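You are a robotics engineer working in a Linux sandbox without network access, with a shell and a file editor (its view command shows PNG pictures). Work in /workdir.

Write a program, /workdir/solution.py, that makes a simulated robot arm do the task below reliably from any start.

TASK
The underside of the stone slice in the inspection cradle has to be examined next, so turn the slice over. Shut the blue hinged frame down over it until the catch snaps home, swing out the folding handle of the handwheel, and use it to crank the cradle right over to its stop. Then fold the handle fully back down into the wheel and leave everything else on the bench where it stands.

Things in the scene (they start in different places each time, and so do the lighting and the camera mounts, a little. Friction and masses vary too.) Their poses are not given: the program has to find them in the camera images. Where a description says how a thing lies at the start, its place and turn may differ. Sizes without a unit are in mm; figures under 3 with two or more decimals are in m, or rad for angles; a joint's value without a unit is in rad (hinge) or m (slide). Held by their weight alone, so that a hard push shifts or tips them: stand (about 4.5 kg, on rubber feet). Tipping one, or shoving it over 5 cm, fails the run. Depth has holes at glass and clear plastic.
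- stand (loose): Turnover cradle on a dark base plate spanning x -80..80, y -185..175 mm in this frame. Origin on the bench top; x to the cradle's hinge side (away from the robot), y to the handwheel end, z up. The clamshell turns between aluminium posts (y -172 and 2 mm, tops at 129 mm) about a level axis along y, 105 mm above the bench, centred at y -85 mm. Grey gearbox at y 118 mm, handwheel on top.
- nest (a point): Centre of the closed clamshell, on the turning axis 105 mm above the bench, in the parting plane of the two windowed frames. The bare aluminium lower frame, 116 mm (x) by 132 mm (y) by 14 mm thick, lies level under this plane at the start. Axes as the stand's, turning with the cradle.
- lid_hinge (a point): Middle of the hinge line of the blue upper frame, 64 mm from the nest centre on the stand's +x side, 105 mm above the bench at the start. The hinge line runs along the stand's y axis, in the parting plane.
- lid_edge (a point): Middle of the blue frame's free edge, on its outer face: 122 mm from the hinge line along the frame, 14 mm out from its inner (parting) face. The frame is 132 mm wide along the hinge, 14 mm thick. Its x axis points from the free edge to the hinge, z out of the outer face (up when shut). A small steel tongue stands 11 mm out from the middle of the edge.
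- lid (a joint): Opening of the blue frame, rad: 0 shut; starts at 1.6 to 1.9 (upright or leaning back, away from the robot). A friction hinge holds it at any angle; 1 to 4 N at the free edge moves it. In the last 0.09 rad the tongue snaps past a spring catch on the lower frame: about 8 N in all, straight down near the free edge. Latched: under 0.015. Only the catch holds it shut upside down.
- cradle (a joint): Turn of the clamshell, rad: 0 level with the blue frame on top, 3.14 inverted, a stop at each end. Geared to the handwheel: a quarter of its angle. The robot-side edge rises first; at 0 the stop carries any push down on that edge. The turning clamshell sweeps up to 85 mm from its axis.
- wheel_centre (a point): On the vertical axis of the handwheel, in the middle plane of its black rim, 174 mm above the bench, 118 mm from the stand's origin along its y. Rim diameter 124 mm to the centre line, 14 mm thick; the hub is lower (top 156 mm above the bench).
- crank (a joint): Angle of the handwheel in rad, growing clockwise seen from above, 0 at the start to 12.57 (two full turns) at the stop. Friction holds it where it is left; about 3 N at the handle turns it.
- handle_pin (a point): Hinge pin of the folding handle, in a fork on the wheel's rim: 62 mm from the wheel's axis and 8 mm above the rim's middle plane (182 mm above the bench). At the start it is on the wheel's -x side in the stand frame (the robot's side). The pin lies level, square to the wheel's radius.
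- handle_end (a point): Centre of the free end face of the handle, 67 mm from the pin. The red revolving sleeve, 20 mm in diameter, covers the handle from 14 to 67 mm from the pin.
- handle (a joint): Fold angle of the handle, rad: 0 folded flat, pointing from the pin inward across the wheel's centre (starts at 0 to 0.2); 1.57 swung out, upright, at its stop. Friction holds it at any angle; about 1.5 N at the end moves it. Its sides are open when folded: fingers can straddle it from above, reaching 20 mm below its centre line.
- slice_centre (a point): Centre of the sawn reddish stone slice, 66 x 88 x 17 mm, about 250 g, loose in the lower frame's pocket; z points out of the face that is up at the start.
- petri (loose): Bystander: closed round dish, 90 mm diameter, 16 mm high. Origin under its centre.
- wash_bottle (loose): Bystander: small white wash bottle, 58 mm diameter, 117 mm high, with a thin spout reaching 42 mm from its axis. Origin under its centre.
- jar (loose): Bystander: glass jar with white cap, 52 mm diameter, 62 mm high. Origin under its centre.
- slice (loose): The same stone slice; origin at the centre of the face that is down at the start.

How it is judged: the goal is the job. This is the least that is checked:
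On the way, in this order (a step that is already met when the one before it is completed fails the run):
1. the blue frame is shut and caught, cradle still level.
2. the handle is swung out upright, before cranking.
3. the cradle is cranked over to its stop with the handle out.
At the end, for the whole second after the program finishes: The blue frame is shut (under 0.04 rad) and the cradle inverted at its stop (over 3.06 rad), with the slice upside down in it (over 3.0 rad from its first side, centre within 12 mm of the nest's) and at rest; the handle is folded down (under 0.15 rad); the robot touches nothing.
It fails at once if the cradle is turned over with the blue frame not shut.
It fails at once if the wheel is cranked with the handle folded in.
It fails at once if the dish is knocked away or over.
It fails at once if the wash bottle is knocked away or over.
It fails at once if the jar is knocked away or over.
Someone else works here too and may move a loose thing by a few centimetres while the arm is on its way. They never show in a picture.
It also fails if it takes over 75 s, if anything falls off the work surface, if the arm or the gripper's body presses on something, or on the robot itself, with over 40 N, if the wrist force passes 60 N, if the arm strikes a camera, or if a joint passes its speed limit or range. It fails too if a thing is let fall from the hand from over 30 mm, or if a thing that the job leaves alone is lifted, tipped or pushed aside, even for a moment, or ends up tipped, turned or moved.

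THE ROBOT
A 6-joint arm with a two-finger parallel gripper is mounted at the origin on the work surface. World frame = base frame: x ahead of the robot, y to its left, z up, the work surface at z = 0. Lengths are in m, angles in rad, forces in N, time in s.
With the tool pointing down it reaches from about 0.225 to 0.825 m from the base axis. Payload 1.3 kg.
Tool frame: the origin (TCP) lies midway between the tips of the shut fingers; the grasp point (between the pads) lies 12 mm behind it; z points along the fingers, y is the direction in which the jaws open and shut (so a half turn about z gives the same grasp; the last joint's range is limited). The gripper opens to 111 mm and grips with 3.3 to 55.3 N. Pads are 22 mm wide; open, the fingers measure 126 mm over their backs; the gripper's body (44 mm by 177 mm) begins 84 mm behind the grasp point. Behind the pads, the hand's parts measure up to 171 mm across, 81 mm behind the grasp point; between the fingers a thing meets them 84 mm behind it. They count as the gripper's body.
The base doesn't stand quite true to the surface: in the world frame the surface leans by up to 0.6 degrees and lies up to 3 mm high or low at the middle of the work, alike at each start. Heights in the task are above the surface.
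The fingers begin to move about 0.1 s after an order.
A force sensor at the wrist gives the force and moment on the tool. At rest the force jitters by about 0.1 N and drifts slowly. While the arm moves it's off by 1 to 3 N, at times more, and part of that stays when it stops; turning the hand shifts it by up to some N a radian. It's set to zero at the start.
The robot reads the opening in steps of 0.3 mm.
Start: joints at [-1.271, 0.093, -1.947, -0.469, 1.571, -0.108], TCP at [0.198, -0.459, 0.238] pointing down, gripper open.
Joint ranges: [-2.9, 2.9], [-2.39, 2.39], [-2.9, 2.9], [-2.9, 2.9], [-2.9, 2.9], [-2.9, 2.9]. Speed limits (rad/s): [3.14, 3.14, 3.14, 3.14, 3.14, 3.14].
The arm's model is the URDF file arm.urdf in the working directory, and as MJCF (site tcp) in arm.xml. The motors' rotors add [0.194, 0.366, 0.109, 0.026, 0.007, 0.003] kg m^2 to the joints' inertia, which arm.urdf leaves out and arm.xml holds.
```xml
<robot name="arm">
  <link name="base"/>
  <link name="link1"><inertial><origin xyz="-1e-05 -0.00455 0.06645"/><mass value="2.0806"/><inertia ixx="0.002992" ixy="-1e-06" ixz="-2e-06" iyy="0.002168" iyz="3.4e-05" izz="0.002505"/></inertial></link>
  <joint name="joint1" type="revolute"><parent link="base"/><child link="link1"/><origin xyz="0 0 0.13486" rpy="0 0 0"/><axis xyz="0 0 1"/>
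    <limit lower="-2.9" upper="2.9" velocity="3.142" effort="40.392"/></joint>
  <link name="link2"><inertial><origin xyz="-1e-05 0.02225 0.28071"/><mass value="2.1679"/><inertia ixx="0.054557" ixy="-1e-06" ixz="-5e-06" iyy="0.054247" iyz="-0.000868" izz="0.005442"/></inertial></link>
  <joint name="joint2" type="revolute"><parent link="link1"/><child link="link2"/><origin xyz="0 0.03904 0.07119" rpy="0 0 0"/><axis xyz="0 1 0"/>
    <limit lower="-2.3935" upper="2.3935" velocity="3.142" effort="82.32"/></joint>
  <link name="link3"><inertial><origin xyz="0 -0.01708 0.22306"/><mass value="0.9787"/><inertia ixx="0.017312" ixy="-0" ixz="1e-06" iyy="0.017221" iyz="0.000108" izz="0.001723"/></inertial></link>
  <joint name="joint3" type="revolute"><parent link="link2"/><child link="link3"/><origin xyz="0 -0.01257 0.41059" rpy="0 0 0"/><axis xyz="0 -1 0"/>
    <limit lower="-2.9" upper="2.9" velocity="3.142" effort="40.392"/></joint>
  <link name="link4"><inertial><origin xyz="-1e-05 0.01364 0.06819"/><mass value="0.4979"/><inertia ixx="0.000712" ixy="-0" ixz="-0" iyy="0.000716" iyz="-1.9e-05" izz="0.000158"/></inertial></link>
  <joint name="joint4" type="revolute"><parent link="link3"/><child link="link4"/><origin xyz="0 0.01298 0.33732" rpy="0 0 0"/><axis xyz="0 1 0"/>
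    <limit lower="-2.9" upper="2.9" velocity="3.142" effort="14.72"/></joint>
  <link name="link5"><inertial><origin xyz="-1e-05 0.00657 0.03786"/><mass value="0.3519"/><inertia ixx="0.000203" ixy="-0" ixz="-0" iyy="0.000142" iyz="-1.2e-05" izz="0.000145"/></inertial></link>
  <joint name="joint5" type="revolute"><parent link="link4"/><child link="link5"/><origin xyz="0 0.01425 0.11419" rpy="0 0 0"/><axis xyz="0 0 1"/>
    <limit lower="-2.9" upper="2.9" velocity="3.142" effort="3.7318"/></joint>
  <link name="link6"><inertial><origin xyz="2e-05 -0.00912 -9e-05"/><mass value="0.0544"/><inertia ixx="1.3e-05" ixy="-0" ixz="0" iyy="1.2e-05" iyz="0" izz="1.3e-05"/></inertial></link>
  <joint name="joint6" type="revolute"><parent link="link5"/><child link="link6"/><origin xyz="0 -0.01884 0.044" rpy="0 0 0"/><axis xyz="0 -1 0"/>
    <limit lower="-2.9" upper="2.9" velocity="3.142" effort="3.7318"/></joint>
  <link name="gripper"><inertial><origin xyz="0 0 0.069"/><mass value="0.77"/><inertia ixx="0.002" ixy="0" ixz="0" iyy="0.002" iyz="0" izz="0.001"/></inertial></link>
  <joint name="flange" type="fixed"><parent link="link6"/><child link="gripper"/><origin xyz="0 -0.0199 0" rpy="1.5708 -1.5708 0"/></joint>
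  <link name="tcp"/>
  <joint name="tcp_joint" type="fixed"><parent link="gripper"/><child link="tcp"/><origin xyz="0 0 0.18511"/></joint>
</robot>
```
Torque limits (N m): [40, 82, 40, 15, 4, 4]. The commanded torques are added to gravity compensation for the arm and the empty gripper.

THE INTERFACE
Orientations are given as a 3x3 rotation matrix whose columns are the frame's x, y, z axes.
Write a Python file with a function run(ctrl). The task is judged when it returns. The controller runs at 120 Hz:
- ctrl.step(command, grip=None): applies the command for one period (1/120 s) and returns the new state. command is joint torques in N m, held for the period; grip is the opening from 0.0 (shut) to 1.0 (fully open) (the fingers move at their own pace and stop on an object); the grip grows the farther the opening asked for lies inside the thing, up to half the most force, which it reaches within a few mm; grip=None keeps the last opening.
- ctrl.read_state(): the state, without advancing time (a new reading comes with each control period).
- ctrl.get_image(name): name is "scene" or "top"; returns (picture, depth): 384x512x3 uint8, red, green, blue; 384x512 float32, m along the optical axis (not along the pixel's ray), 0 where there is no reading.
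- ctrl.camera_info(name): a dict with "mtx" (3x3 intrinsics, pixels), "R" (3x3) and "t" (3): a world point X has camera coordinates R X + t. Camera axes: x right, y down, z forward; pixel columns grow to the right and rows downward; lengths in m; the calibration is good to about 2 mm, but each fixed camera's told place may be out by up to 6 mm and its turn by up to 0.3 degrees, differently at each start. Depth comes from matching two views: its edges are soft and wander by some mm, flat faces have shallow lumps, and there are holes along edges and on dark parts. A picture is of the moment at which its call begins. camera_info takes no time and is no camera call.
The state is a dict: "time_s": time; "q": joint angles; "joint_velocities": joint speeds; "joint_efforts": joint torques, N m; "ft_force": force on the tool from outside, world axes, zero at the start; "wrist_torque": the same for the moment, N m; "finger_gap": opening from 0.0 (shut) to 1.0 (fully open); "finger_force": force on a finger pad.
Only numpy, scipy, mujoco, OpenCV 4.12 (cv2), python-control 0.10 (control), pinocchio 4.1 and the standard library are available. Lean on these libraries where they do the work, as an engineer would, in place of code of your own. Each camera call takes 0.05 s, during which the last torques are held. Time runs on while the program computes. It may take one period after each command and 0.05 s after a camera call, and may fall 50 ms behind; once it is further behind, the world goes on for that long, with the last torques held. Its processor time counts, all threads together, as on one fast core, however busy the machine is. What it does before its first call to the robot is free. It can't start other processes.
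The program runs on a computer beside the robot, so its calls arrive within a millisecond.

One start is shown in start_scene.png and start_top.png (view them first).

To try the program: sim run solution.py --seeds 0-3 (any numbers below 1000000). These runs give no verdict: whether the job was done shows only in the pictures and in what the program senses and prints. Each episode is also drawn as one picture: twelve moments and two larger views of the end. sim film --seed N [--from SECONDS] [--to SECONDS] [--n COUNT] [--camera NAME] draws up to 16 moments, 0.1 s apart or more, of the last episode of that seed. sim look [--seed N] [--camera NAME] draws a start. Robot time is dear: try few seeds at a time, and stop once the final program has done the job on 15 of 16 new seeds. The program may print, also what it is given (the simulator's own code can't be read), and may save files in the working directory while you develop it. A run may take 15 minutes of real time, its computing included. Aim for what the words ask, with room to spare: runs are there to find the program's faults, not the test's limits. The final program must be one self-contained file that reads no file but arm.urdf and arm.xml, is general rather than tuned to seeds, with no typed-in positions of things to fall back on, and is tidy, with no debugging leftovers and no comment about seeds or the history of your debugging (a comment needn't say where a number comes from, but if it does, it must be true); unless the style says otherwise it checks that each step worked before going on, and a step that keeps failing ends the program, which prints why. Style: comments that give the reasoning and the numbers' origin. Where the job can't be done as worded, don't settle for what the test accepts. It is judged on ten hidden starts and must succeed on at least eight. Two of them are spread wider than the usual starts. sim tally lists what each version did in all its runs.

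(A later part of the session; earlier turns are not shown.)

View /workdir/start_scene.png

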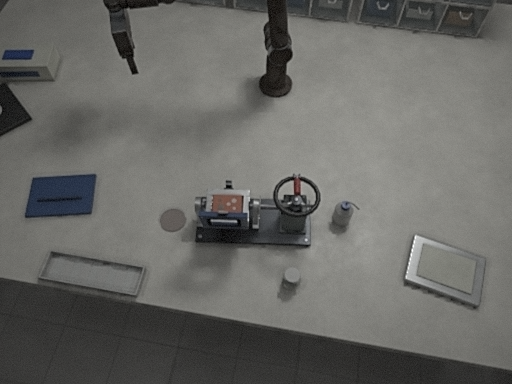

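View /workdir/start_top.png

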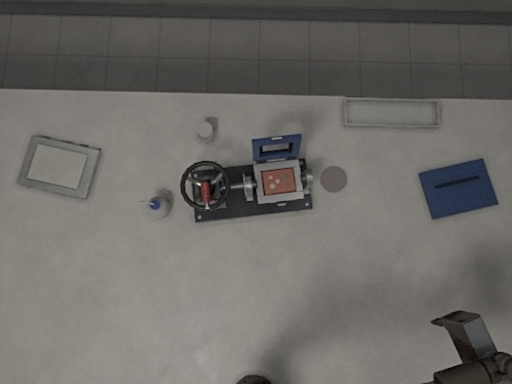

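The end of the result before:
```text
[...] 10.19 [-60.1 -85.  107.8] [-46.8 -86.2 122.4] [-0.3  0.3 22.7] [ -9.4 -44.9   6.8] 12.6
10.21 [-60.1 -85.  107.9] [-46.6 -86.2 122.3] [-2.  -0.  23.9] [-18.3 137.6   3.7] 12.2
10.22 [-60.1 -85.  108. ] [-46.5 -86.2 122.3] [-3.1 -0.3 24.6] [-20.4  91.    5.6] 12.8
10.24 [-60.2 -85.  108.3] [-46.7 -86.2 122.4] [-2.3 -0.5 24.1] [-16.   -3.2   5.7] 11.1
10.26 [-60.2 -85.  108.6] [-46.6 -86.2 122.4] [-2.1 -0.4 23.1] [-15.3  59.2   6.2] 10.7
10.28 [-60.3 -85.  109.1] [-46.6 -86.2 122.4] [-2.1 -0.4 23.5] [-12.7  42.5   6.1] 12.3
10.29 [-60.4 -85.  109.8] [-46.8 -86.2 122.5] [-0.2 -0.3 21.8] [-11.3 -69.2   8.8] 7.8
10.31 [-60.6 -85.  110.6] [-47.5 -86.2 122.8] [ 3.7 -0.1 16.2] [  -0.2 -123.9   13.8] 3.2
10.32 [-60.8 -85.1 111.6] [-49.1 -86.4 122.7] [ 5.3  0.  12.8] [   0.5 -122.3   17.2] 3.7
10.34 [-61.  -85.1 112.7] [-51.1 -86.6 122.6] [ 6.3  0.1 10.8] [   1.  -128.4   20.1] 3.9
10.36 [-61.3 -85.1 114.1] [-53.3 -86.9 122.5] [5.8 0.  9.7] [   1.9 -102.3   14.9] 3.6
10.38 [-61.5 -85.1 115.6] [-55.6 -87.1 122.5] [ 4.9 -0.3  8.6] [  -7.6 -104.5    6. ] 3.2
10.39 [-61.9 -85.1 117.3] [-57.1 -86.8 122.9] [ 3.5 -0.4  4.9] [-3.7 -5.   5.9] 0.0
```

```bash
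cd /workdir; python - <<'E'
s=open('solution.py').read()
i=s.index('# ---------------------------------------------------------------------------- the job')
s=s[:i]+'''# ---------------------------------------------------------------------------- the job

CLEAR_HEIGHT = 0.280     # TCP height for travel: 30 mm over the upright handle, the tallest part
STRADDLE = 0.048         # opening that leaves 14 mm beside the sleeve, twice the cameras' error
BUMP = 10.0              # 44 N of weight on feet 70 mm out tips at 14 N sideways at the lid's top
MOVED = 0.006            # looks repeat to about 3 mm, so more than this is a real move
TRIES = 3

# A pinched handle pivots about its outermost contact with the pads. If that were the pads'
# edge it would work its way out, so for swinging its very end is put at the pads' middle.
PINCH_RADIUS = SLEEVE_TO - 0.002
# For cranking, 34 mm of the sleeve lie between the pads; the tips stay 33 mm above the pin.
CRANK_RADIUS = 0.045
# How far inside the sleeve the fingers are sent: measured, these give about 17 N and 28 N.
PINCH_SQUEEZE, CRANK_SQUEEZE = 0.001, 0.004


class Job:
    """The steps. Each raises StepFailed unless it has checked its result, and can be repeated."""

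    def __init__(self, ctrl):
        self.arm = Arm(ctrl)
        self.eyes = Eyes(ctrl, self.arm)
        self.shut = False
        self.crank = 0.0
        self.view = self.eyes.look(self.shut)

    def run(self):
        for step in (self.shut_lid, self.feel_handle_end, self.raise_handle,
                     self.turn_wheel, self.fold_handle):
            self.attempt(step)
        self.check_inverted()
        self.say("done")

    def attempt(self, step):
        for _ in range(TRIES):
            try:
                return step()
            except StepFailed as failure:
                reason = f"{step.__name__}: {failure}"
                self.say(reason)
                self.let_go()
                self.rise()
        raise StepFailed(f"gave up after {TRIES} tries at {reason}")

    def say(self, text):
        print(f"{self.arm.state['time_s']:5.1f} s  {text}")

    # Sensing and moving in the stand's frame.

    @property
    def stand(self):
        return self.view.stand

    def tcp(self):
        return self.stand.into(self.arm.tcp)

    def target(self):
        return self.stand.into(self.arm.target)

    def force(self):
        return self.arm.force @ self.stand.rot

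    def servo(self, point):
        self.arm.servo(self.stand.out(point))

    def move(self, point, **options):
        return self.arm.move(self.stand.out(point), **options)

    def look(self):
        """Take a new look; True if the stand is still where it was."""
        old, self.view = self.stand, self.eyes.look(self.shut)
        ends = np.array([NEST, WHEEL])
        shift = np.linalg.norm((self.stand.out(ends) - old.out(ends))[:, :2], axis=1).max()
        if shift > MOVED:
            self.say(f"the stand has moved {shift * 1e3:.0f} mm")
        return shift <= MOVED

    def correct(self, error):
        """Shift the cameras' idea of the stand by an error that touch has shown."""
        shift = self.stand.rot @ error
        for frame in (self.eyes.bench, self.stand):
            frame.pos = frame.pos + shift

    def rise(self):
        here = self.target()
        if here[2] < CLEAR_HEIGHT - 0.005:
            self.move(np.array([here[0], here[1], CLEAR_HEIGHT]))

    def hover(self, place):
        """Go above place(), which is worked out anew if the stand turns out to have moved."""
        self.rise()
        for _ in range(TRIES):
            # Of the two equal grasps, this one keeps the last joint near its middle.
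            self.arm.travel(self.stand.out(np.r_[place()[:2], CLEAR_HEIGHT]),
                            self.stand.rot @ np.diag([1.0, -1.0, -1.0]))
            if self.look():
                return
        raise StepFailed("the stand keeps moving")

    def reach(self, place):
        """Bring the TCP to place() without touching anything, and zero the force there."""
        from_above = np.linalg.norm(place() - self.target()) > 0.035
        if from_above:
            self.hover(place)
            self.arm.tare()
        if not self.move(place(), speed=0.10, limit=BUMP):
            raise StepFailed("the fingers met something on their way")
        self.arm.tare()
        if from_above and not self.look():
            raise StepFailed("the stand moved as the hand came down")

    def unload(self):
        """Take the load off the wrist by making where the TCP is its target."""
        self.arm.move(self.arm.tcp)

    def let_go(self):
        self.unload()
        self.arm.set_opening(STRADDLE)

    # The lid.

    @staticmethod
    def on_lid(angle):
        """TCP position that rests the fingertips' near corner on the bar along the lid's edge.

        Upright, the corner is 24 mm below the edge, against height errors. As the lid comes
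        down it goes to 7 mm from the edge, for leverage on the catch.
        """
        along, normal = lid_axes(angle)
        radius = LID_LENGTH - np.interp(angle, [0.2, UPRIGHT], [0.007, 0.024])
        return HINGE + radius * along + FRAME_THICK * normal + PAD_HALF * EX

    def behind_lid(self):
        """Where the push starts: some 20 mm off the lid's outer face."""
        angle = self.view.lid_angle()
        if angle < 1.2:    # left part shut by an earlier try, so its face is open from above
            return self.on_lid(angle + 0.25)
        along, normal = lid_axes(max(angle, UPRIGHT))
        edge = HINGE + LID_LENGTH * along + FRAME_THICK * normal
        return np.array([edge[0] + PAD_HALF + 0.022, HINGE[1], self.on_lid(UPRIGHT)[2] - 0.004])

    def shut_lid(self):
        """Push the lid over from behind with the fingertips, then press it past the catch."""
        self.arm.opening = STRADDLE    # the tips pass either side of the tongue and the catch
        self.reach(self.behind_lid)
        first = min(self.view.lid_angle() + 0.25, UPRIGHT)
        last = 0.22    # 15 mm above where the tongue meets the catch

        def arc(u):
            return self.stand.out(self.on_lid(first + u * (last - first)))

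        if not (self.arm.move(arc(0), speed=0.07, limit=BUMP)
                and self.arm.follow(arc, 0.6 + 1.5 * (first - last), limit=BUMP)):
            raise StepFailed("the lid will not swing")
        force = self.press_catch()
        height_error = self.tcp()[2] - self.on_lid(0.0)[2]
        self.unload()
        self.move(self.tcp() + 0.07 * EZ - 0.02 * EX)    # out of the scene camera's way
        self.arm.hold(0.1)
        self.shut = True
        self.look()
        slope, blue = self.view.shell_top()
        if slope > 0.04 or blue < 0.5:    # resting on the catch it would stand at 0.09 rad
            raise StepFailed(f"the lid is not caught (slope {slope:.2f} rad, pressed {force:.0f} N)")
        # The shut lid's height is known, so the press has measured the cameras' height error.
        self.correct(height_error * EZ)
        self.say(f"lid caught at {force:.0f} N (slope {slope:.3f} rad, "
                 f"{height_error * 1e3:+.1f} mm higher than seen)")

    def press_catch(self):
        """Press straight down until the lid has dropped home. Returns the force that took."""
        point, met_at, most = self.target(), None, 0.0
        while True:
            force, height = self.force(), self.tcp()[2]
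            if met_at is None and force[2] > 6.0:    # more than the hinge's 4 N: the catch
                met_at = height
            dropped = met_at is not None and height < met_at - 0.005    # half the catch's travel
            if not dropped:
                most = max(most, force[2])
            if force[2] > (15.0 if dropped else 40.0):
                break
            if height < self.on_lid(0.0)[2] - 0.015:
                raise StepFailed("the fingers found no lid to press on")
            point[2] -= 0.030 * DT
            # Under load the arm flexes outwards and would drag the lid open: yield sideways.
            point[:2] += 0.006 * DT * beyond(force[:2], 1.0)
            self.servo(point)
        self.arm.hold(0.2)
        return most

    # The handle.

    def on_handle(self, fold, radius):
        """TCP position that puts the grasp point on the handle's axis, `radius` from the pin."""
        pin, axis = handle_line(fold, self.crank)
        return pin + radius * axis - GRASP_DEPTH * EZ

    def seen_fold(self):
        return float(np.clip(self.view.handle_angles()[0], 0, UPRIGHT))

    def feel_handle_end(self):
        """Touch the folded handle's end with the shut fingers, to learn the cameras' x error.

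        The push runs along the handle and through the wheel's axis, so it turns neither.
        """
        def touching():
            fold = self.seen_fold()
            return self.on_handle(fold, SLEEVE_TO) + (PAD_HALF + SLEEVE_RADIUS * np.sin(fold)) * EX

        margin = 0.015    # more than either camera can be out by
        self.arm.opening = 0.0
        self.reach(lambda: touching() + margin * EX)
        point, expected = self.target(), touching()[0]
        while self.force()[0] < 3.0:
            if self.tcp()[0] < expected - margin:
                raise StepFailed("the handle's end was not felt")
            point[0] -= 0.015 * DT
            self.servo(point)
        error = self.tcp()[0] - expected
        self.move(self.tcp() + 0.003 * EX)
        self.correct(error * EX)
        self.say(f"handle's end felt {error * 1e3:+.1f} mm from where seen")

    def grip(self, squeeze):
        """Close on the sleeve. The wrist is soft sideways, so the hand centres itself on it."""
        arm = self.arm
        arm.set_opening(2 * SLEEVE_RADIUS - squeeze)
        arm.hold(0.15)
        if arm.state["finger_force"] < 3.0 or abs(arm.gap - 2 * SLEEVE_RADIUS) > 0.003:
            raise StepFailed(f"the sleeve is not between the fingers (gap {arm.gap * 1e3:.0f} mm)")

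    def pinch_end(self):
        """Pinch the handle's end from above; returns the handle's fold angle."""
        self.arm.set_opening(STRADDLE)
        self.reach(lambda: self.on_handle(self.seen_fold(), PINCH_RADIUS))
        self.grip(PINCH_SQUEEZE)
        return self.seen_fold()

    def swing(self, fold, goal):
        """Carry the pinched handle from `fold` until its stop at `goal` is felt."""
        sense = np.sign(goal - UPRIGHT / 2)
        offset = self.target() - self.on_handle(fold, PINCH_RADIUS)
        rate = 0.0
        while True:
            axis = handle_line(fold, self.crank)[1]
            ahead = handle_line(fold + sense * np.pi / 2, self.crank)[1]
            force, to_go = self.force(), sense * (goal - fold)
            # Hinge and pads together resist with about 4 N, so 7 N is the stop.
            if to_go < 0.3 and -force @ ahead > 7.0:
                return
            if to_go < -0.45 or self.arm.state["finger_force"] < 2.0:
                raise StepFailed("the handle slipped from the fingers")
            if np.linalg.norm(force) > BUMP + 2:
                raise StepFailed("the handle will not swing")
            rate = min(rate + 2.0 * DT, np.interp(to_go, [0.0, 0.4], [0.25, 0.8]))
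            fold += sense * rate * DT
            # Yield along the handle and along its pin, the two ways it cannot move.
            offset += 0.004 * DT * (beyond(force @ axis, 1.5) * axis + beyond(force[1], 1.0) * EY)
            self.servo(self.on_handle(fold, PINCH_RADIUS) + offset)

    def raise_handle(self):
        fold = self.pinch_end()
        if fold < 0.4:    # the pinch is over the wheel's axis, so it shows the cameras' y error
            self.correct((self.tcp()[1] - WHEEL[1]) * EY)
            self.unload()
        self.swing(fold, UPRIGHT)
        self.let_go()
        self.look()
        fold = self.view.handle_angles()[0]
        if fold < UPRIGHT - 0.12:
            raise StepFailed(f"the handle stands at only {fold:.2f} rad")
        self.say(f"handle upright ({fold:.2f} rad)")

    def fold_handle(self):
        self.swing(self.pinch_end(), 0.0)
        self.let_go()
        self.rise()
        self.move(self.target() - 0.06 * EX)    # out of the scene camera's way
        self.look()
        fold = self.view.handle_angles()[0]
        if fold > 0.07:    # 0.15 is allowed, and the cameras read it to about 0.04
            raise StepFailed(f"the handle still stands at {fold:.2f} rad")
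        self.say(f"handle folded ({fold:.2f} rad)")

    # The wheel.

    def upright_handle(self):
        """Where to grip for cranking; brings the count of turns in line with what is seen."""
        fold, crank = self.view.handle_angles()
        if fold < UPRIGHT - 0.25:
            raise StepFailed(f"the handle has sunk to {fold:.2f} rad and must not be cranked")
        slip = (crank - self.crank + np.pi) % (2 * np.pi) - np.pi
        if abs(slip) > 0.1:    # less than this is within the cameras' error
            self.crank += slip
        return self.on_handle(UPRIGHT, CRANK_RADIUS)

    def turn_wheel(self):
        """Carry the upright handle round until the cradle's stop is felt.

        The sleeve revolves, so the hand need not turn with the wheel.
        """
        self.reach(self.upright_handle)
        self.grip(CRANK_SQUEEZE)
        offset = self.target() - self.on_handle(UPRIGHT, CRANK_RADIUS)
        rate = 0.0
        while True:
            radial, ahead = outward(self.crank), outward(self.crank + np.pi / 2)
            force, to_go = self.force(), CRANK_TRAVEL - self.crank
            if to_go < 0.3 and -force @ ahead > 8.0:    # turning takes about 3 N
                break
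            if to_go < -0.6 or self.arm.state["finger_force"] < 5.0:
                raise StepFailed("the handle slipped from the fingers")
            if np.linalg.norm(force) > BUMP + 3:
                raise StepFailed("the wheel will not turn")
            rate = min(rate + 1.5 * DT, np.interp(to_go, [0.0, 0.8], [0.3, 1.2]))
            self.crank += rate * DT
            # Yielding along the radius draws the circle's centre onto the wheel's axis. A 2 N
            # outward pull is kept, more than the handle's friction, to hold it on its stop.
            offset += 0.002 * DT * (beyond(force @ radial + 2.0, 0.5) * radial
                                    + beyond(force[2], 2.0) * EZ)
            self.servo(self.on_handle(UPRIGHT, CRANK_RADIUS) + offset)
        arm = self.tcp() - WHEEL
        turned = CRANK_TRAVEL + np.arctan2(arm[1], -arm[0])
        self.crank = CRANK_TRAVEL
        self.let_go()
        self.look()
        self.check_inverted()
        self.say(f"cradle at its stop (wheel turned {turned:.2f} rad)")

    def check_inverted(self):
        """The bare frame must lie level on top, with the slice in its window."""
        slope, blue = self.view.shell_top()
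        if abs(slope) > 0.06 or blue > 0.3:    # 0.08 rad short of the stop is allowed
            raise StepFailed(f"the cradle is not inverted (slope {slope:.2f} rad, {blue:.0%} blue)")
        if not self.view.slice_in_nest():
            raise StepFailed("the slice is not in the cradle")


def run(ctrl):
    try:
        Job(ctrl).run()
    except StepFailed as failure:
        print("Stopped:", failure)
'''
s=s.replace('''    def handle_angles(self):''','''    def slice_in_nest(self):
        """True if the clamshell's window shows a face 8.5 mm up, half the slice's thickness."""
        x, y, z = (self.points - NEST).T
        window = (np.abs(x) < 0.02) & (np.abs(y) < 0.03)
        return np.sum(np.abs(z[window] - 0.0085) < 0.008) > 50

    def handle_angles(self):''')
s=s.replace('''    def tare(self):''','''    def rest(self):
        """Zero the torques, so that friction holds the arm while no commands can be sent."""
        self.state = self.ctrl.step(np.zeros(6))

    def set_opening(self, opening):
        """Move the fingers and wait for them: 0.1 s to start, then about 0.1 m/s."""
        self.opening = opening
        if abs(self.gap - opening) > 0.0005:
            self.hold(0.2 + abs(self.gap - opening) / 0.1)

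    def tare(self):''')
s=s.replace('''        """Find the stand afresh. The arm must be at rest: its torques are held meanwhile."""
        clouds = []
''','''        """Find the stand afresh, with the arm standing still."""
        self.arm.rest()
        clouds = []
''')
s=s.replace('''            clouds.append((points[near], colours[near]))
            self.arm.hold(DT)
''','''            # The bench is grey and fills most of the picture: it gives the light's colour.
            clouds.append((points[near], colours[near] / np.median(colours[near], axis=0)))
''')
s=s.replace('''        return View(self.bench @ stand''','''        self.arm.rest()    # for a fresh state
        return View(self.bench @ stand''')
s=s.replace("self.red = (red > 1.35 * green) & (red > 1.35 * blue)","self.red = (red > 1.35 * green) & (red > 1.35 * blue) & (red - green > 0.1)")
s=s.replace("np.tanh((speed + 5 * lag) / 0.015)","np.tanh((speed + self.NUDGE * lag) / 0.015)")
s=s.replace('''    TORQUE_LIMIT =''','''    # Lag also counts as a wish to move (1/s), to get a stuck joint going; less so for
    # joints 1 and 5, which carry no weight and float in their backlash.
    NUDGE = np.array([2, 5, 5, 5, 2, 5.0])
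    TORQUE_LIMIT =''')
open('solution.py','w').write(s)
E
cat >> dev/log.py <<'E'
E
sim run dev/log.py --seeds 2-4 --film | grep -v look
```

```text
seed 2: ran (20.92 s, 0.11 s of it while the program computed)
  peaks (forces smoothed over 0.04 s; joint_speed as a share of its limit): {'wrist_N': 40.31, 'joint_speed': 0.29}
  printed:
     12.0 s  lid caught at 32 N (slope -0.009 rad, -0.3 mm higher than seen)
     16.1 s  feel_handle_end: the red handle is not in view
     18.0 s  feel_handle_end: the red handle is not in view
     18.9 s  feel_handle_end: the red handle is not in view
    Stopped: gave up after 3 tries at feel_handle_end: the red handle is not in view
    log 564_-56
seed 3: ran (21.68 s, 0.29 s of it while the program computed)
  peaks (forces smoothed over 0.04 s; joint_speed as a share of its limit): {'wrist_N': 39.46, 'joint_speed': 0.78}
  printed:
     12.6 s  lid caught at 31 N (slope 0.006 rad, +0.0 mm higher than seen)
     16.9 s  feel_handle_end: the red handle is not in view
     18.8 s  feel_handle_end: the red handle is not in view
     19.6 s  feel_handle_end: the red handle is not in view
    Stopped: gave up after 3 tries at feel_handle_end: the red handle is not in view
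    log 540_-74
seed 4: ran (32.62 s, 0.11 s of it while the program computed)
  peaks (forces smoothed over 0.04 s; joint_speed as a share of its limit): {'wrist_N': 47.23, 'joint_speed': 0.46}
  printed:
     12.2 s  shut_lid: the lid is not caught (slope 0.01 rad, pressed 31 N)
     21.1 s  shut_lid: the lid is not caught (slope 0.01 rad, pressed 40 N)
     30.1 s  shut_lid: the lid is not caught (slope 0.01 rad, pressed 40 N)
    Stopped: gave up after 3 tries at shut_lid: the lid is not caught (slope 0.01 rad, pressed 40 N)
    log 563_104
seed 2 drawn, picture: /workdir/pics/film_13_2.png
seed 3 drawn, picture: /workdir/pics/film_13_3.png
seed 4 drawn, picture: /workdir/pics/film_13_4.png
3 run
```

```bash
cd /workdir; python dev/plot.py 540_-74; python - <<'E'
import pickle,numpy as np
for n in['564_-56','540_-74','563_104']:
  L,V=pickle.load(open(f'data/log_{n}.pkl','rb'))
  for v in V:
    P=v[3];x,y,z=(P-[0,-.085,.105]).T
    b=(np.abs(x) < 0.048) & (np.abs(np.abs(y) - 0.053) < 0.007) & (np.abs(z - .014) < 0.025)
    print(n,round(v[0],1),np.round(v[2]*1e3,1),b.sum(),v[5][b].mean().round(2),(v[4]&(P[:,2]>.178)).sum())
E
```

View /workdir/pics/p.png

View /workdir/pics/film_13_4.png

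```text
564_-56 0.6 [564.3 -56.4  -1.8] 508 0.0 206
564_-56 3.6 [563.8 -56.4  -1.9] 423 0.0 203
564_-56 5.2 [563.4 -56.4  -1.9] 385 0.0 201
564_-56 12.0 [564.  -56.4  -1.9] 289 1.0 199
564_-56 14.3 [563.9 -56.2  -2.2] 429 0.99 95
564_-56 16.1 [564.1 -56.1  -2.2] 465 0.99 0
540_-74 0.7 [540.3 -73.6  -2.4] 513 0.0 207
540_-74 3.9 [539.7 -70.4  -2.4] 265 0.0 213
540_-74 5.5 [540.1 -72.9  -2.4] 175 0.0 222
540_-74 12.6 [540.7 -72.7  -2.4] 392 1.0 205
540_-74 15.0 [540.6 -74.7  -2.4] 541 1.0 39
540_-74 16.9 [540.6 -74.9  -2.3] 538 1.0 0
563_104 0.6 [563.3 103.5  -4.8] 516 0.0 170
563_104 3.9 [563.2 104.5  -4.8] 395 0.0 160
563_104 5.5 [562.6 104.6  -4.8] 372 0.0 169
563_104 12.2 [563.5 103.5  -4.8] 399 0.5 175
563_104 14.4 [563.1 103.3  -4.8] 282 0.24 167
563_104 16.5 [563.1 103.   -4.8] 311 0.39 172
563_104 21.1 [562.7 103.3  -4.8] 371 0.48 168
563_104 23.2 [563.1 103.8  -4.8] 274 0.2 173
563_104 25.4 [563.2 103.2  -4.8] 306 0.38 181
563_104 30.1 [563.2 103.9  -4.8] 361 0.46 180
```

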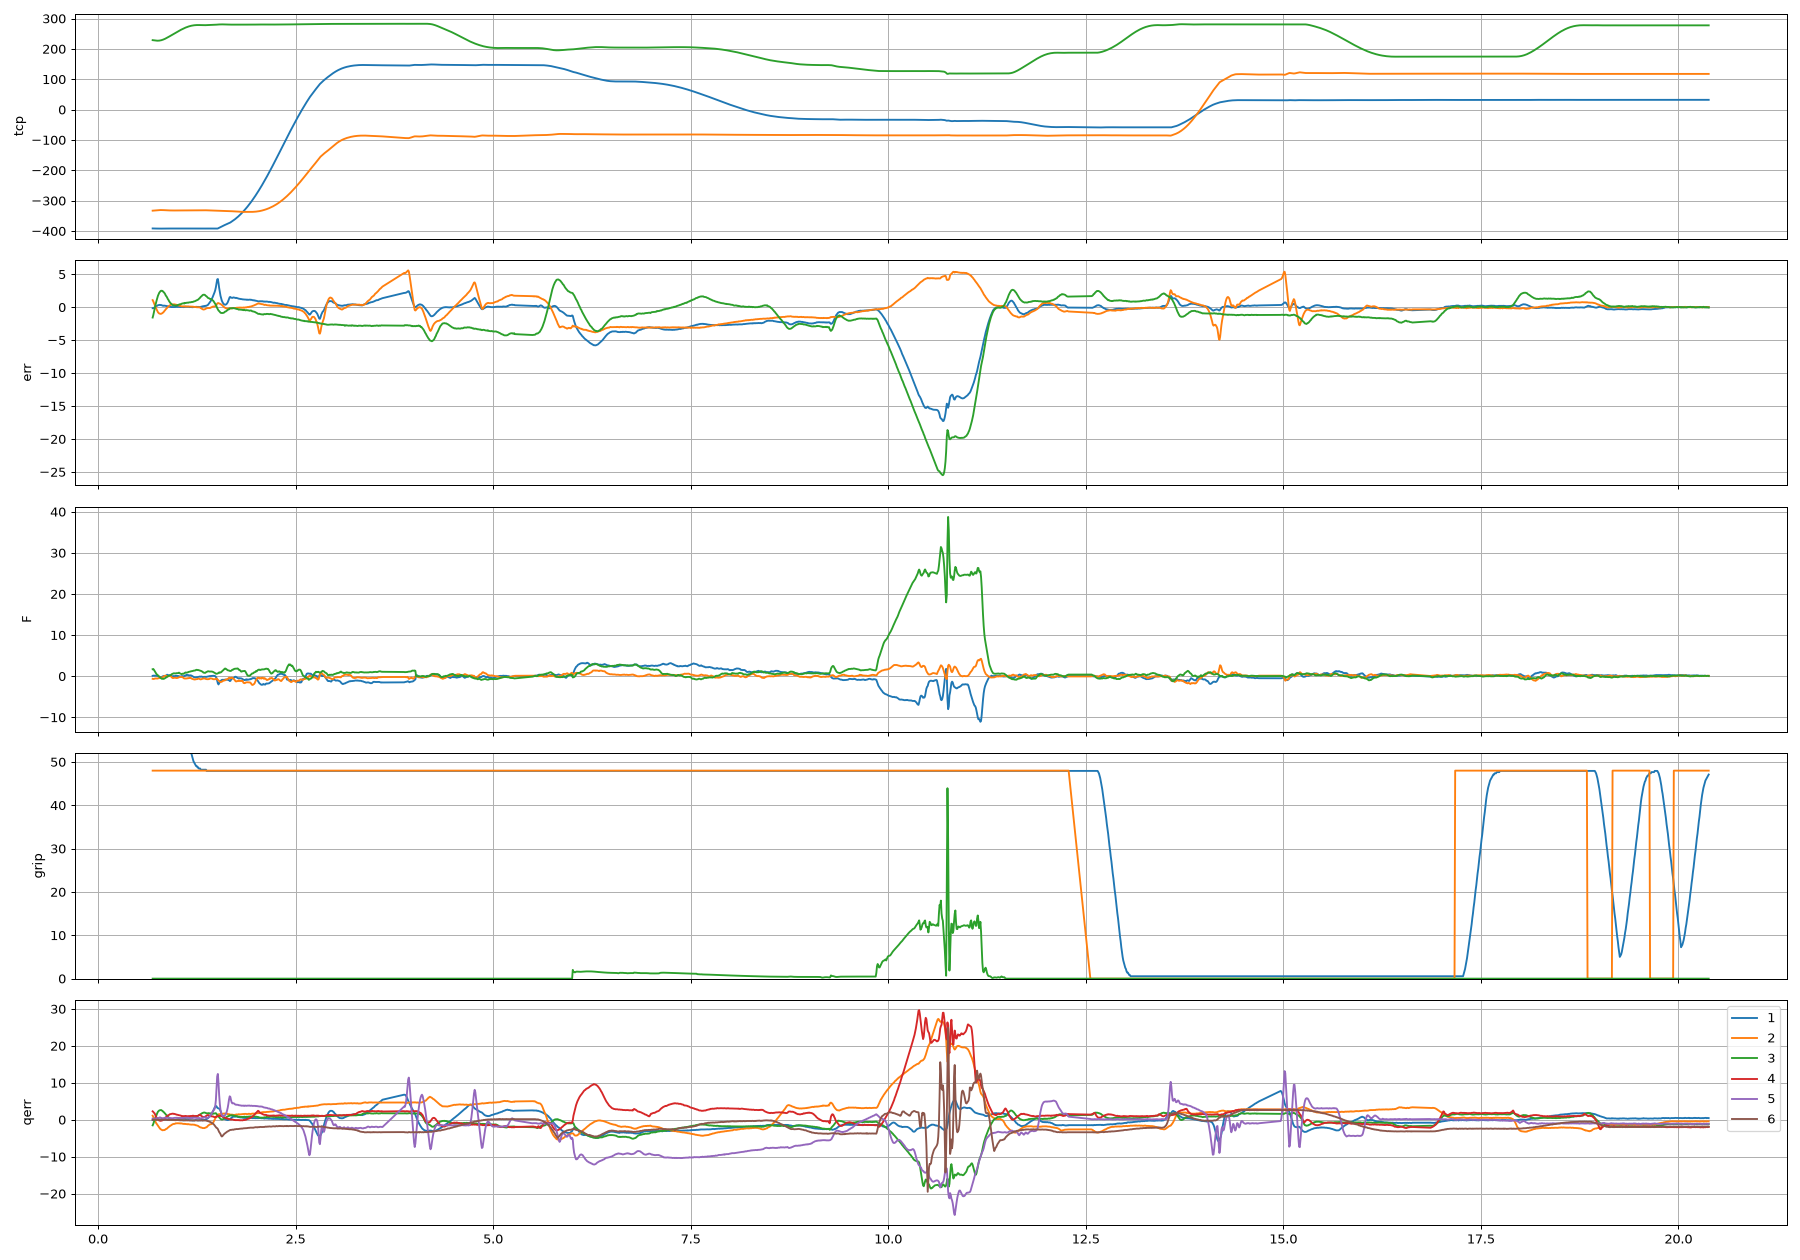

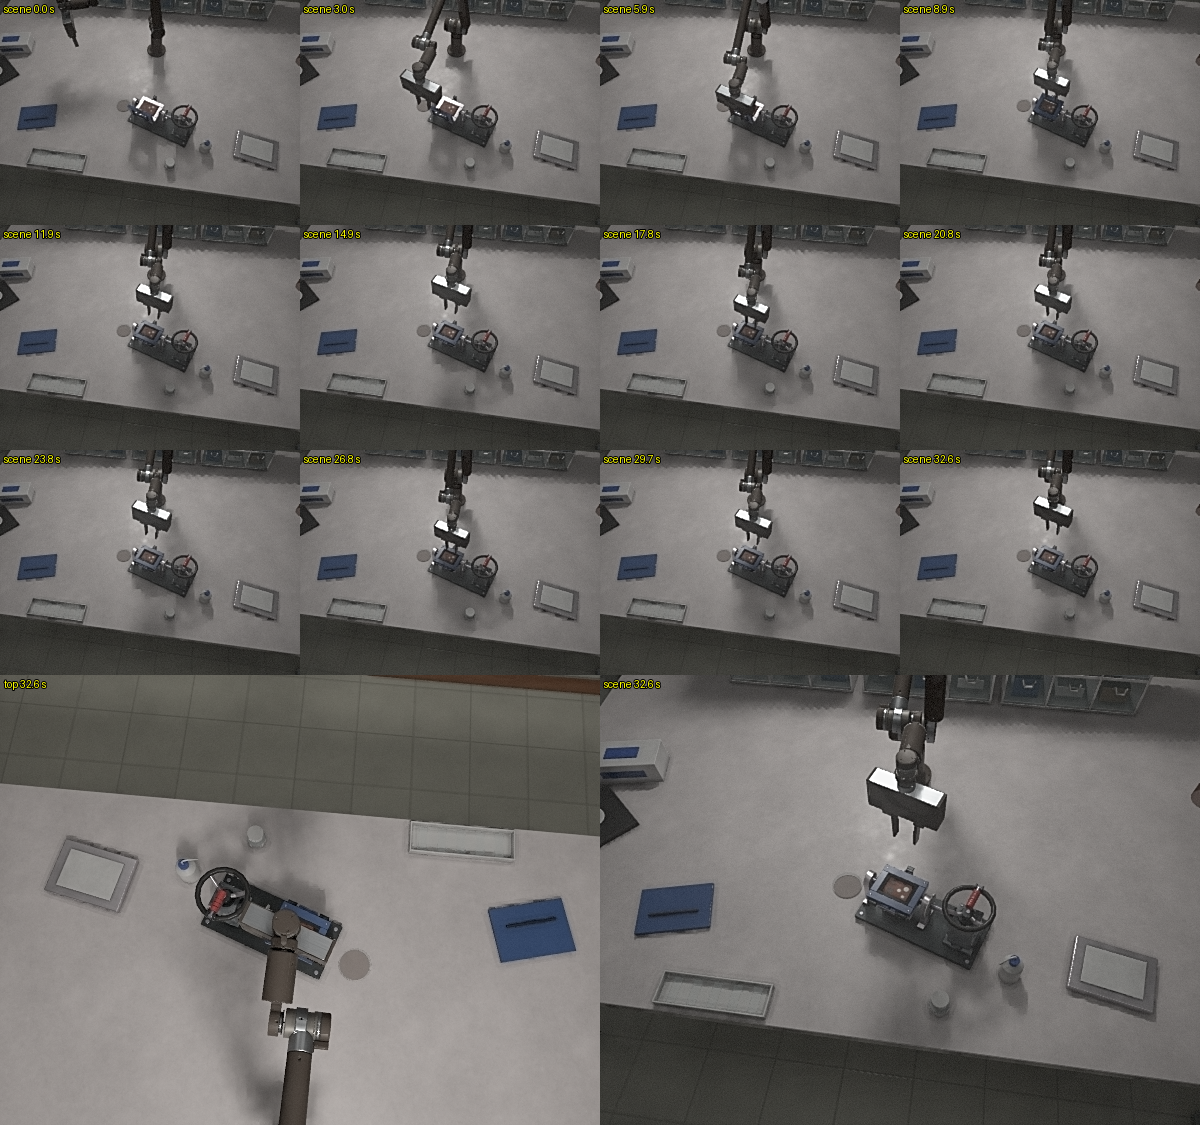

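```bash
cd /workdir; python - <<'E'
import pickle,numpy as np
for n in['540_-74','563_104','549_42']:
  L,V=pickle.load(open(f'data/log_{n}.pkl','rb'))
  v=abs(np.diff(L[:,19:25],axis=0)/np.diff(L[:,0])[:,None]); print(v.max(0).round(2),L[v.argmax(0),0].round(1))
print([(round(v[0],1),int((v[4]&(v[3][:,2]>.178)).sum())) for v in V])
s=open('solution.py').read()
def rep(a,b):
    global s
    assert s.count(a)==1,a
    s=s.replace(a,b)
rep('''        rel = self.points[self.blue] - HINGE
        rel = thin(rel[(np.abs(rel[:, 1]) < FRAME_HALF[1]) & (np.linalg.norm(rel, axis=1) < 0.15)], 400)
''','''        # Whatever stands above the slice's top is lid. Glare can wash out its colour.
        rel = self.points - HINGE
        rel = thin(rel[(np.abs(rel[:, 1]) < FRAME_HALF[1]) & (rel[:, 2] > 0.012)
                       & (np.linalg.norm(rel, axis=1) < 0.15)], 400)
''')
rep('''"""Slope of the closed clamshell's top (+ if its -x edge is high), and its blue share.
''','''"""The clamshell's top: height over the axis, slope (+ if high at -x) and blue share.
''')
rep("return fit.x[1], self.blue[bars].mean()","return *fit.x, self.blue[bars].mean()")
rep('''        slope, blue = self.view.shell_top()
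        if slope > 0.04 or blue < 0.5:    # resting on the catch it would stand at 0.09 rad
''','''        height, slope, _ = self.view.shell_top()
        # Resting on the catch the lid would slope by 0.09 rad; open, it would leave the top low.
        if slope > 0.04 or height < FRAME_THICK / 2:
''')
rep('''        slope, blue = self.view.shell_top()
        if abs''','''        _, slope, blue = self.view.shell_top()
        if abs''')
rep('''        self.view = self.eyes.look(self.shut)

''','''        self.view = self.eyes.look(self.shut)
        self.lid = self.view.lid_angle()
        self.read_handle()

''')
rep('''                self.let_go()
                self.rise()
        raise''','''                self.let_go()
                self.step_back()
                if not self.shut:
                    self.lid = self.view.lid_angle()
        raise''')
rep('''    def correct(self, error):''','''    def read_handle(self):
        """Update the handle's and the wheel's angles; the hand must not be hiding the sleeve."""
        fold, crank = self.view.handle_angles()
        self.fold = min(max(fold, 0.0), UPRIGHT)
        # A picture cannot count turns, and reads the wheel's angle only to about 0.15 rad.
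        slip = (crank - self.crank + np.pi) % (2 * np.pi) - np.pi
        if abs(slip) > 0.2:
            self.crank += slip

    def correct(self, error):''')
rep('''    def hover(self, place):''','''    def step_back(self):
        """Withdraw to the robot's side, where the scene camera sees the whole stand, and look."""
        self.rise()
        self.move(np.array([-0.09, self.target()[1], CLEAR_HEIGHT]))
        self.look()
        self.read_handle()

    def hover(self, place):''')
rep('''        angle = self.view.lid_angle()
        if angle < 1.2:    # left part shut by an earlier try, so its face is open from above
            return self.on_lid(angle + 0.25)
        along, normal = lid_axes(max(angle, UPRIGHT))''','''        if self.lid < 1.2:    # left part shut by an earlier try, so its face is open from above
            return self.on_lid(self.lid + 0.25)
        along, normal = lid_axes(max(self.lid, UPRIGHT))''')
rep("first = min(self.view.lid_angle() + 0.25","first = min(self.lid + 0.25")
rep("self.arm.opening = STRADDLE    # the tips pass either side of the tongue and the catch","self.arm.opening = 0.0    # spread tips would wrench the last joint round at the snap")
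rep("down it goes to 7 mm","down it goes to 9 mm"); rep("[0.007, 0.024]","[0.009, 0.024]")
rep('''        self.shut = True
        self.look()
''','''        self.look(shut=True)
''')
rep('''        # The shut lid's height is known''','''        self.shut = True
        # The shut lid's height is known''')
rep('''    def look(self):
        """Take a new look; True if the stand is still where it was."""
        old, self.view = self.stand, self.eyes.look(self.shut)''','''    def look(self, shut=False):
        """Take a new look; True if the stand is still where it was."""
        old, self.view = self.stand, self.eyes.look(shut or self.shut)''')
rep('''    def seen_fold(self):
        return float(np.clip(self.view.handle_angles()[0], 0, UPRIGHT))

''','')
rep('''        def touching():
            fold = self.seen_fold()
            return self.on_handle(fold, SLEEVE_TO) + (PAD_HALF + SLEEVE_RADIUS * np.sin(fold)) * EX

''','''        touching = (self.on_handle(self.fold, SLEEVE_TO)
                    + (PAD_HALF + SLEEVE_RADIUS * np.sin(self.fold)) * EX)
''')
rep('''        self.reach(lambda: touching() + margin * EX)
        point, expected = self.target(), touching()[0]''','''        self.reach(touching + margin * EX)
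        point, expected = self.target(), touching[0]''')
rep("self.reach(self.behind_lid)","self.reach(self.behind_lid())")
rep('"""Go above place(), which is worked out anew if the stand turns out to have moved."""','"""Go above a place on the stand, following the stand if it turns out to have moved."""')
s=s.replace("place()","place")
rep("Bring the TCP to place without","Bring the TCP to a place without")
rep('''        """Pinch the handle's end from above; returns the handle's fold angle."""''','''        """Pinch the handle's end from above."""''')
rep('''        self.reach(lambda: self.on_handle(self.seen_fold(), PINCH_RADIUS))
        self.grip(PINCH_SQUEEZE)
        return self.seen_fold()
''','''        self.reach(self.on_handle(self.fold, PINCH_RADIUS))
        self.grip(PINCH_SQUEEZE)
''')
rep('''    def swing(self, fold, goal):
        """Carry the pinched handle from `fold` until its stop at `goal` is felt."""
        sense = np.sign(goal - UPRIGHT / 2)
''','''    def swing(self, goal):
        """Carry the pinched handle round its pin until its stop at the angle `goal` is felt."""
        fold, sense = self.fold, np.sign(goal - UPRIGHT / 2)
''')
i=s.index("    def raise_handle"); j=s.index("    def turn_wheel")
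s=s[:i]+'''    def raise_handle(self):
        self.pinch_end()
        if self.fold < 0.4:    # the pinch is over the wheel's axis: it shows the cameras' y error
            self.correct((self.tcp()[1] - WHEEL[1]) * EY)
            self.unload()
        self.swing(UPRIGHT)
        self.let_go()
        self.look()    # the scene camera sees the sleeve below the open fingers
        self.read_handle()
        if self.fold < UPRIGHT - 0.12:
            raise StepFailed(f"the handle stands at only {self.fold:.2f} rad")
        self.say(f"handle upright ({self.fold:.2f} rad)")

    def fold_handle(self):
        self.pinch_end()
        self.swing(0.0)
        self.let_go()
        self.step_back()
        if self.fold > 0.07:    # 0.15 is allowed, and the cameras read it to about 0.04
            raise StepFailed(f"the handle still stands at {self.fold:.2f} rad")
        self.say(f"handle folded ({self.fold:.2f} rad)")

    # The wheel.

'''+s[j:]
rep('''        self.reach(self.upright_handle)
''','''        if self.fold < UPRIGHT - 0.2:
            raise StepFailed(f"the handle has sunk to {self.fold:.2f} rad and must not be cranked")
        self.reach(self.on_handle(UPRIGHT, CRANK_RADIUS))
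''')
rep('''        self.look()
        self.check_inverted()''','''        self.look()
        self.read_handle()
        self.check_inverted()''')
open('solution.py','w').write(s)
E
sed -i 's/v.lid_angle(),v.handle_angles(),v.shell_top()/round(v.lid_angle(),2),v.handle_angles()/' dev/tper.py; python dev/tper.py | grep -v '^  '; sim run dev/log.py --seeds 2-4 --film | grep -v look
```

```text
[0.92 0.44 0.61 0.65 0.44 1.63] [ 2.3  2.3  2.5 10.8 15.  10.7]
[0.99 0.43 0.41 0.82 0.63 1.12] [ 2.3 11.5  2.4 28.7 14.1 10.6]
[0.97 0.69 0.82 1.19 0.48 0.6 ] [ 2.3 12.8 12.8 10.4 14.9 12.8]
[(0.6, 202), (3.8, 196), (5.3, 207), (11.4, 202), (13.7, 40), (22.2, 61), (37.2, 59), (43.8, 86)]
seed 2: ran (47.32 s, 0.1 s of it while the program computed)
  peaks (forces smoothed over 0.04 s; joint_speed as a share of its limit): {'wrist_N': 39.89, 'joint_speed': 0.29}
  printed:
     11.9 s  lid caught at 32 N (slope -0.019 rad, -0.3 mm higher than seen)
     17.8 s  handle's end felt -2.3 mm from where seen
     24.1 s  handle upright (1.57 rad)
     38.6 s  cradle at its stop (wheel turned 12.57 rad)
     46.0 s  handle folded (0.00 rad)
     46.0 s  done
    log 564_-56
seed 3: ran (48.18 s, 0.39 s of it while the program computed)
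  peaks (forces smoothed over 0.04 s; joint_speed as a share of its limit): {'wrist_N': 40.15, 'joint_speed': 0.29}
  printed:
     12.6 s  lid caught at 32 N (slope -0.016 rad, -0.3 mm higher than seen)
     18.3 s  handle's end felt -2.2 mm from where seen
     24.6 s  handle upright (1.57 rad)
     39.5 s  cradle at its stop (wheel turned 12.58 rad)
     46.9 s  handle folded (0.00 rad)
     46.9 s  done
    log 541_-74
seed 4: ran (47.93 s, 0.2 s of it while the program computed)
  peaks (forces smoothed over 0.04 s; joint_speed as a share of its limit): {'wrist_N': 39.67, 'joint_speed': 0.32}
  printed:
     12.3 s  lid caught at 32 N (slope 0.011 rad, +0.9 mm higher than seen)
     18.0 s  handle's end felt +2.5 mm from where seen
     24.6 s  handle upright (1.57 rad)
     39.0 s  cradle at its stop (wheel turned 12.58 rad)
     46.6 s  handle folded (0.00 rad)
     46.6 s  done
    log 563_103
seed 2 drawn, picture: /workdir/pics/film_16_2.png
seed 3 drawn, picture: /workdir/pics/film_16_3.png
seed 4 drawn, picture: /workdir/pics/film_16_4.png
3 run
Traceback (most recent call last):
  File "/workdir/dev/tper.py", line 12, in <module>
    c=C(k); t=time.time(); e=Eyes(c,c); t1=time.time(); v=e.look(False); t2=time.time()
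                                                          ~~~~~~^^^^^^^
  File "/workdir/solution.py", line 275, in look
    self.arm.rest()
    ^^^^^^^^^^^^^
AttributeError: 'C' object has no attribute 'rest'
```

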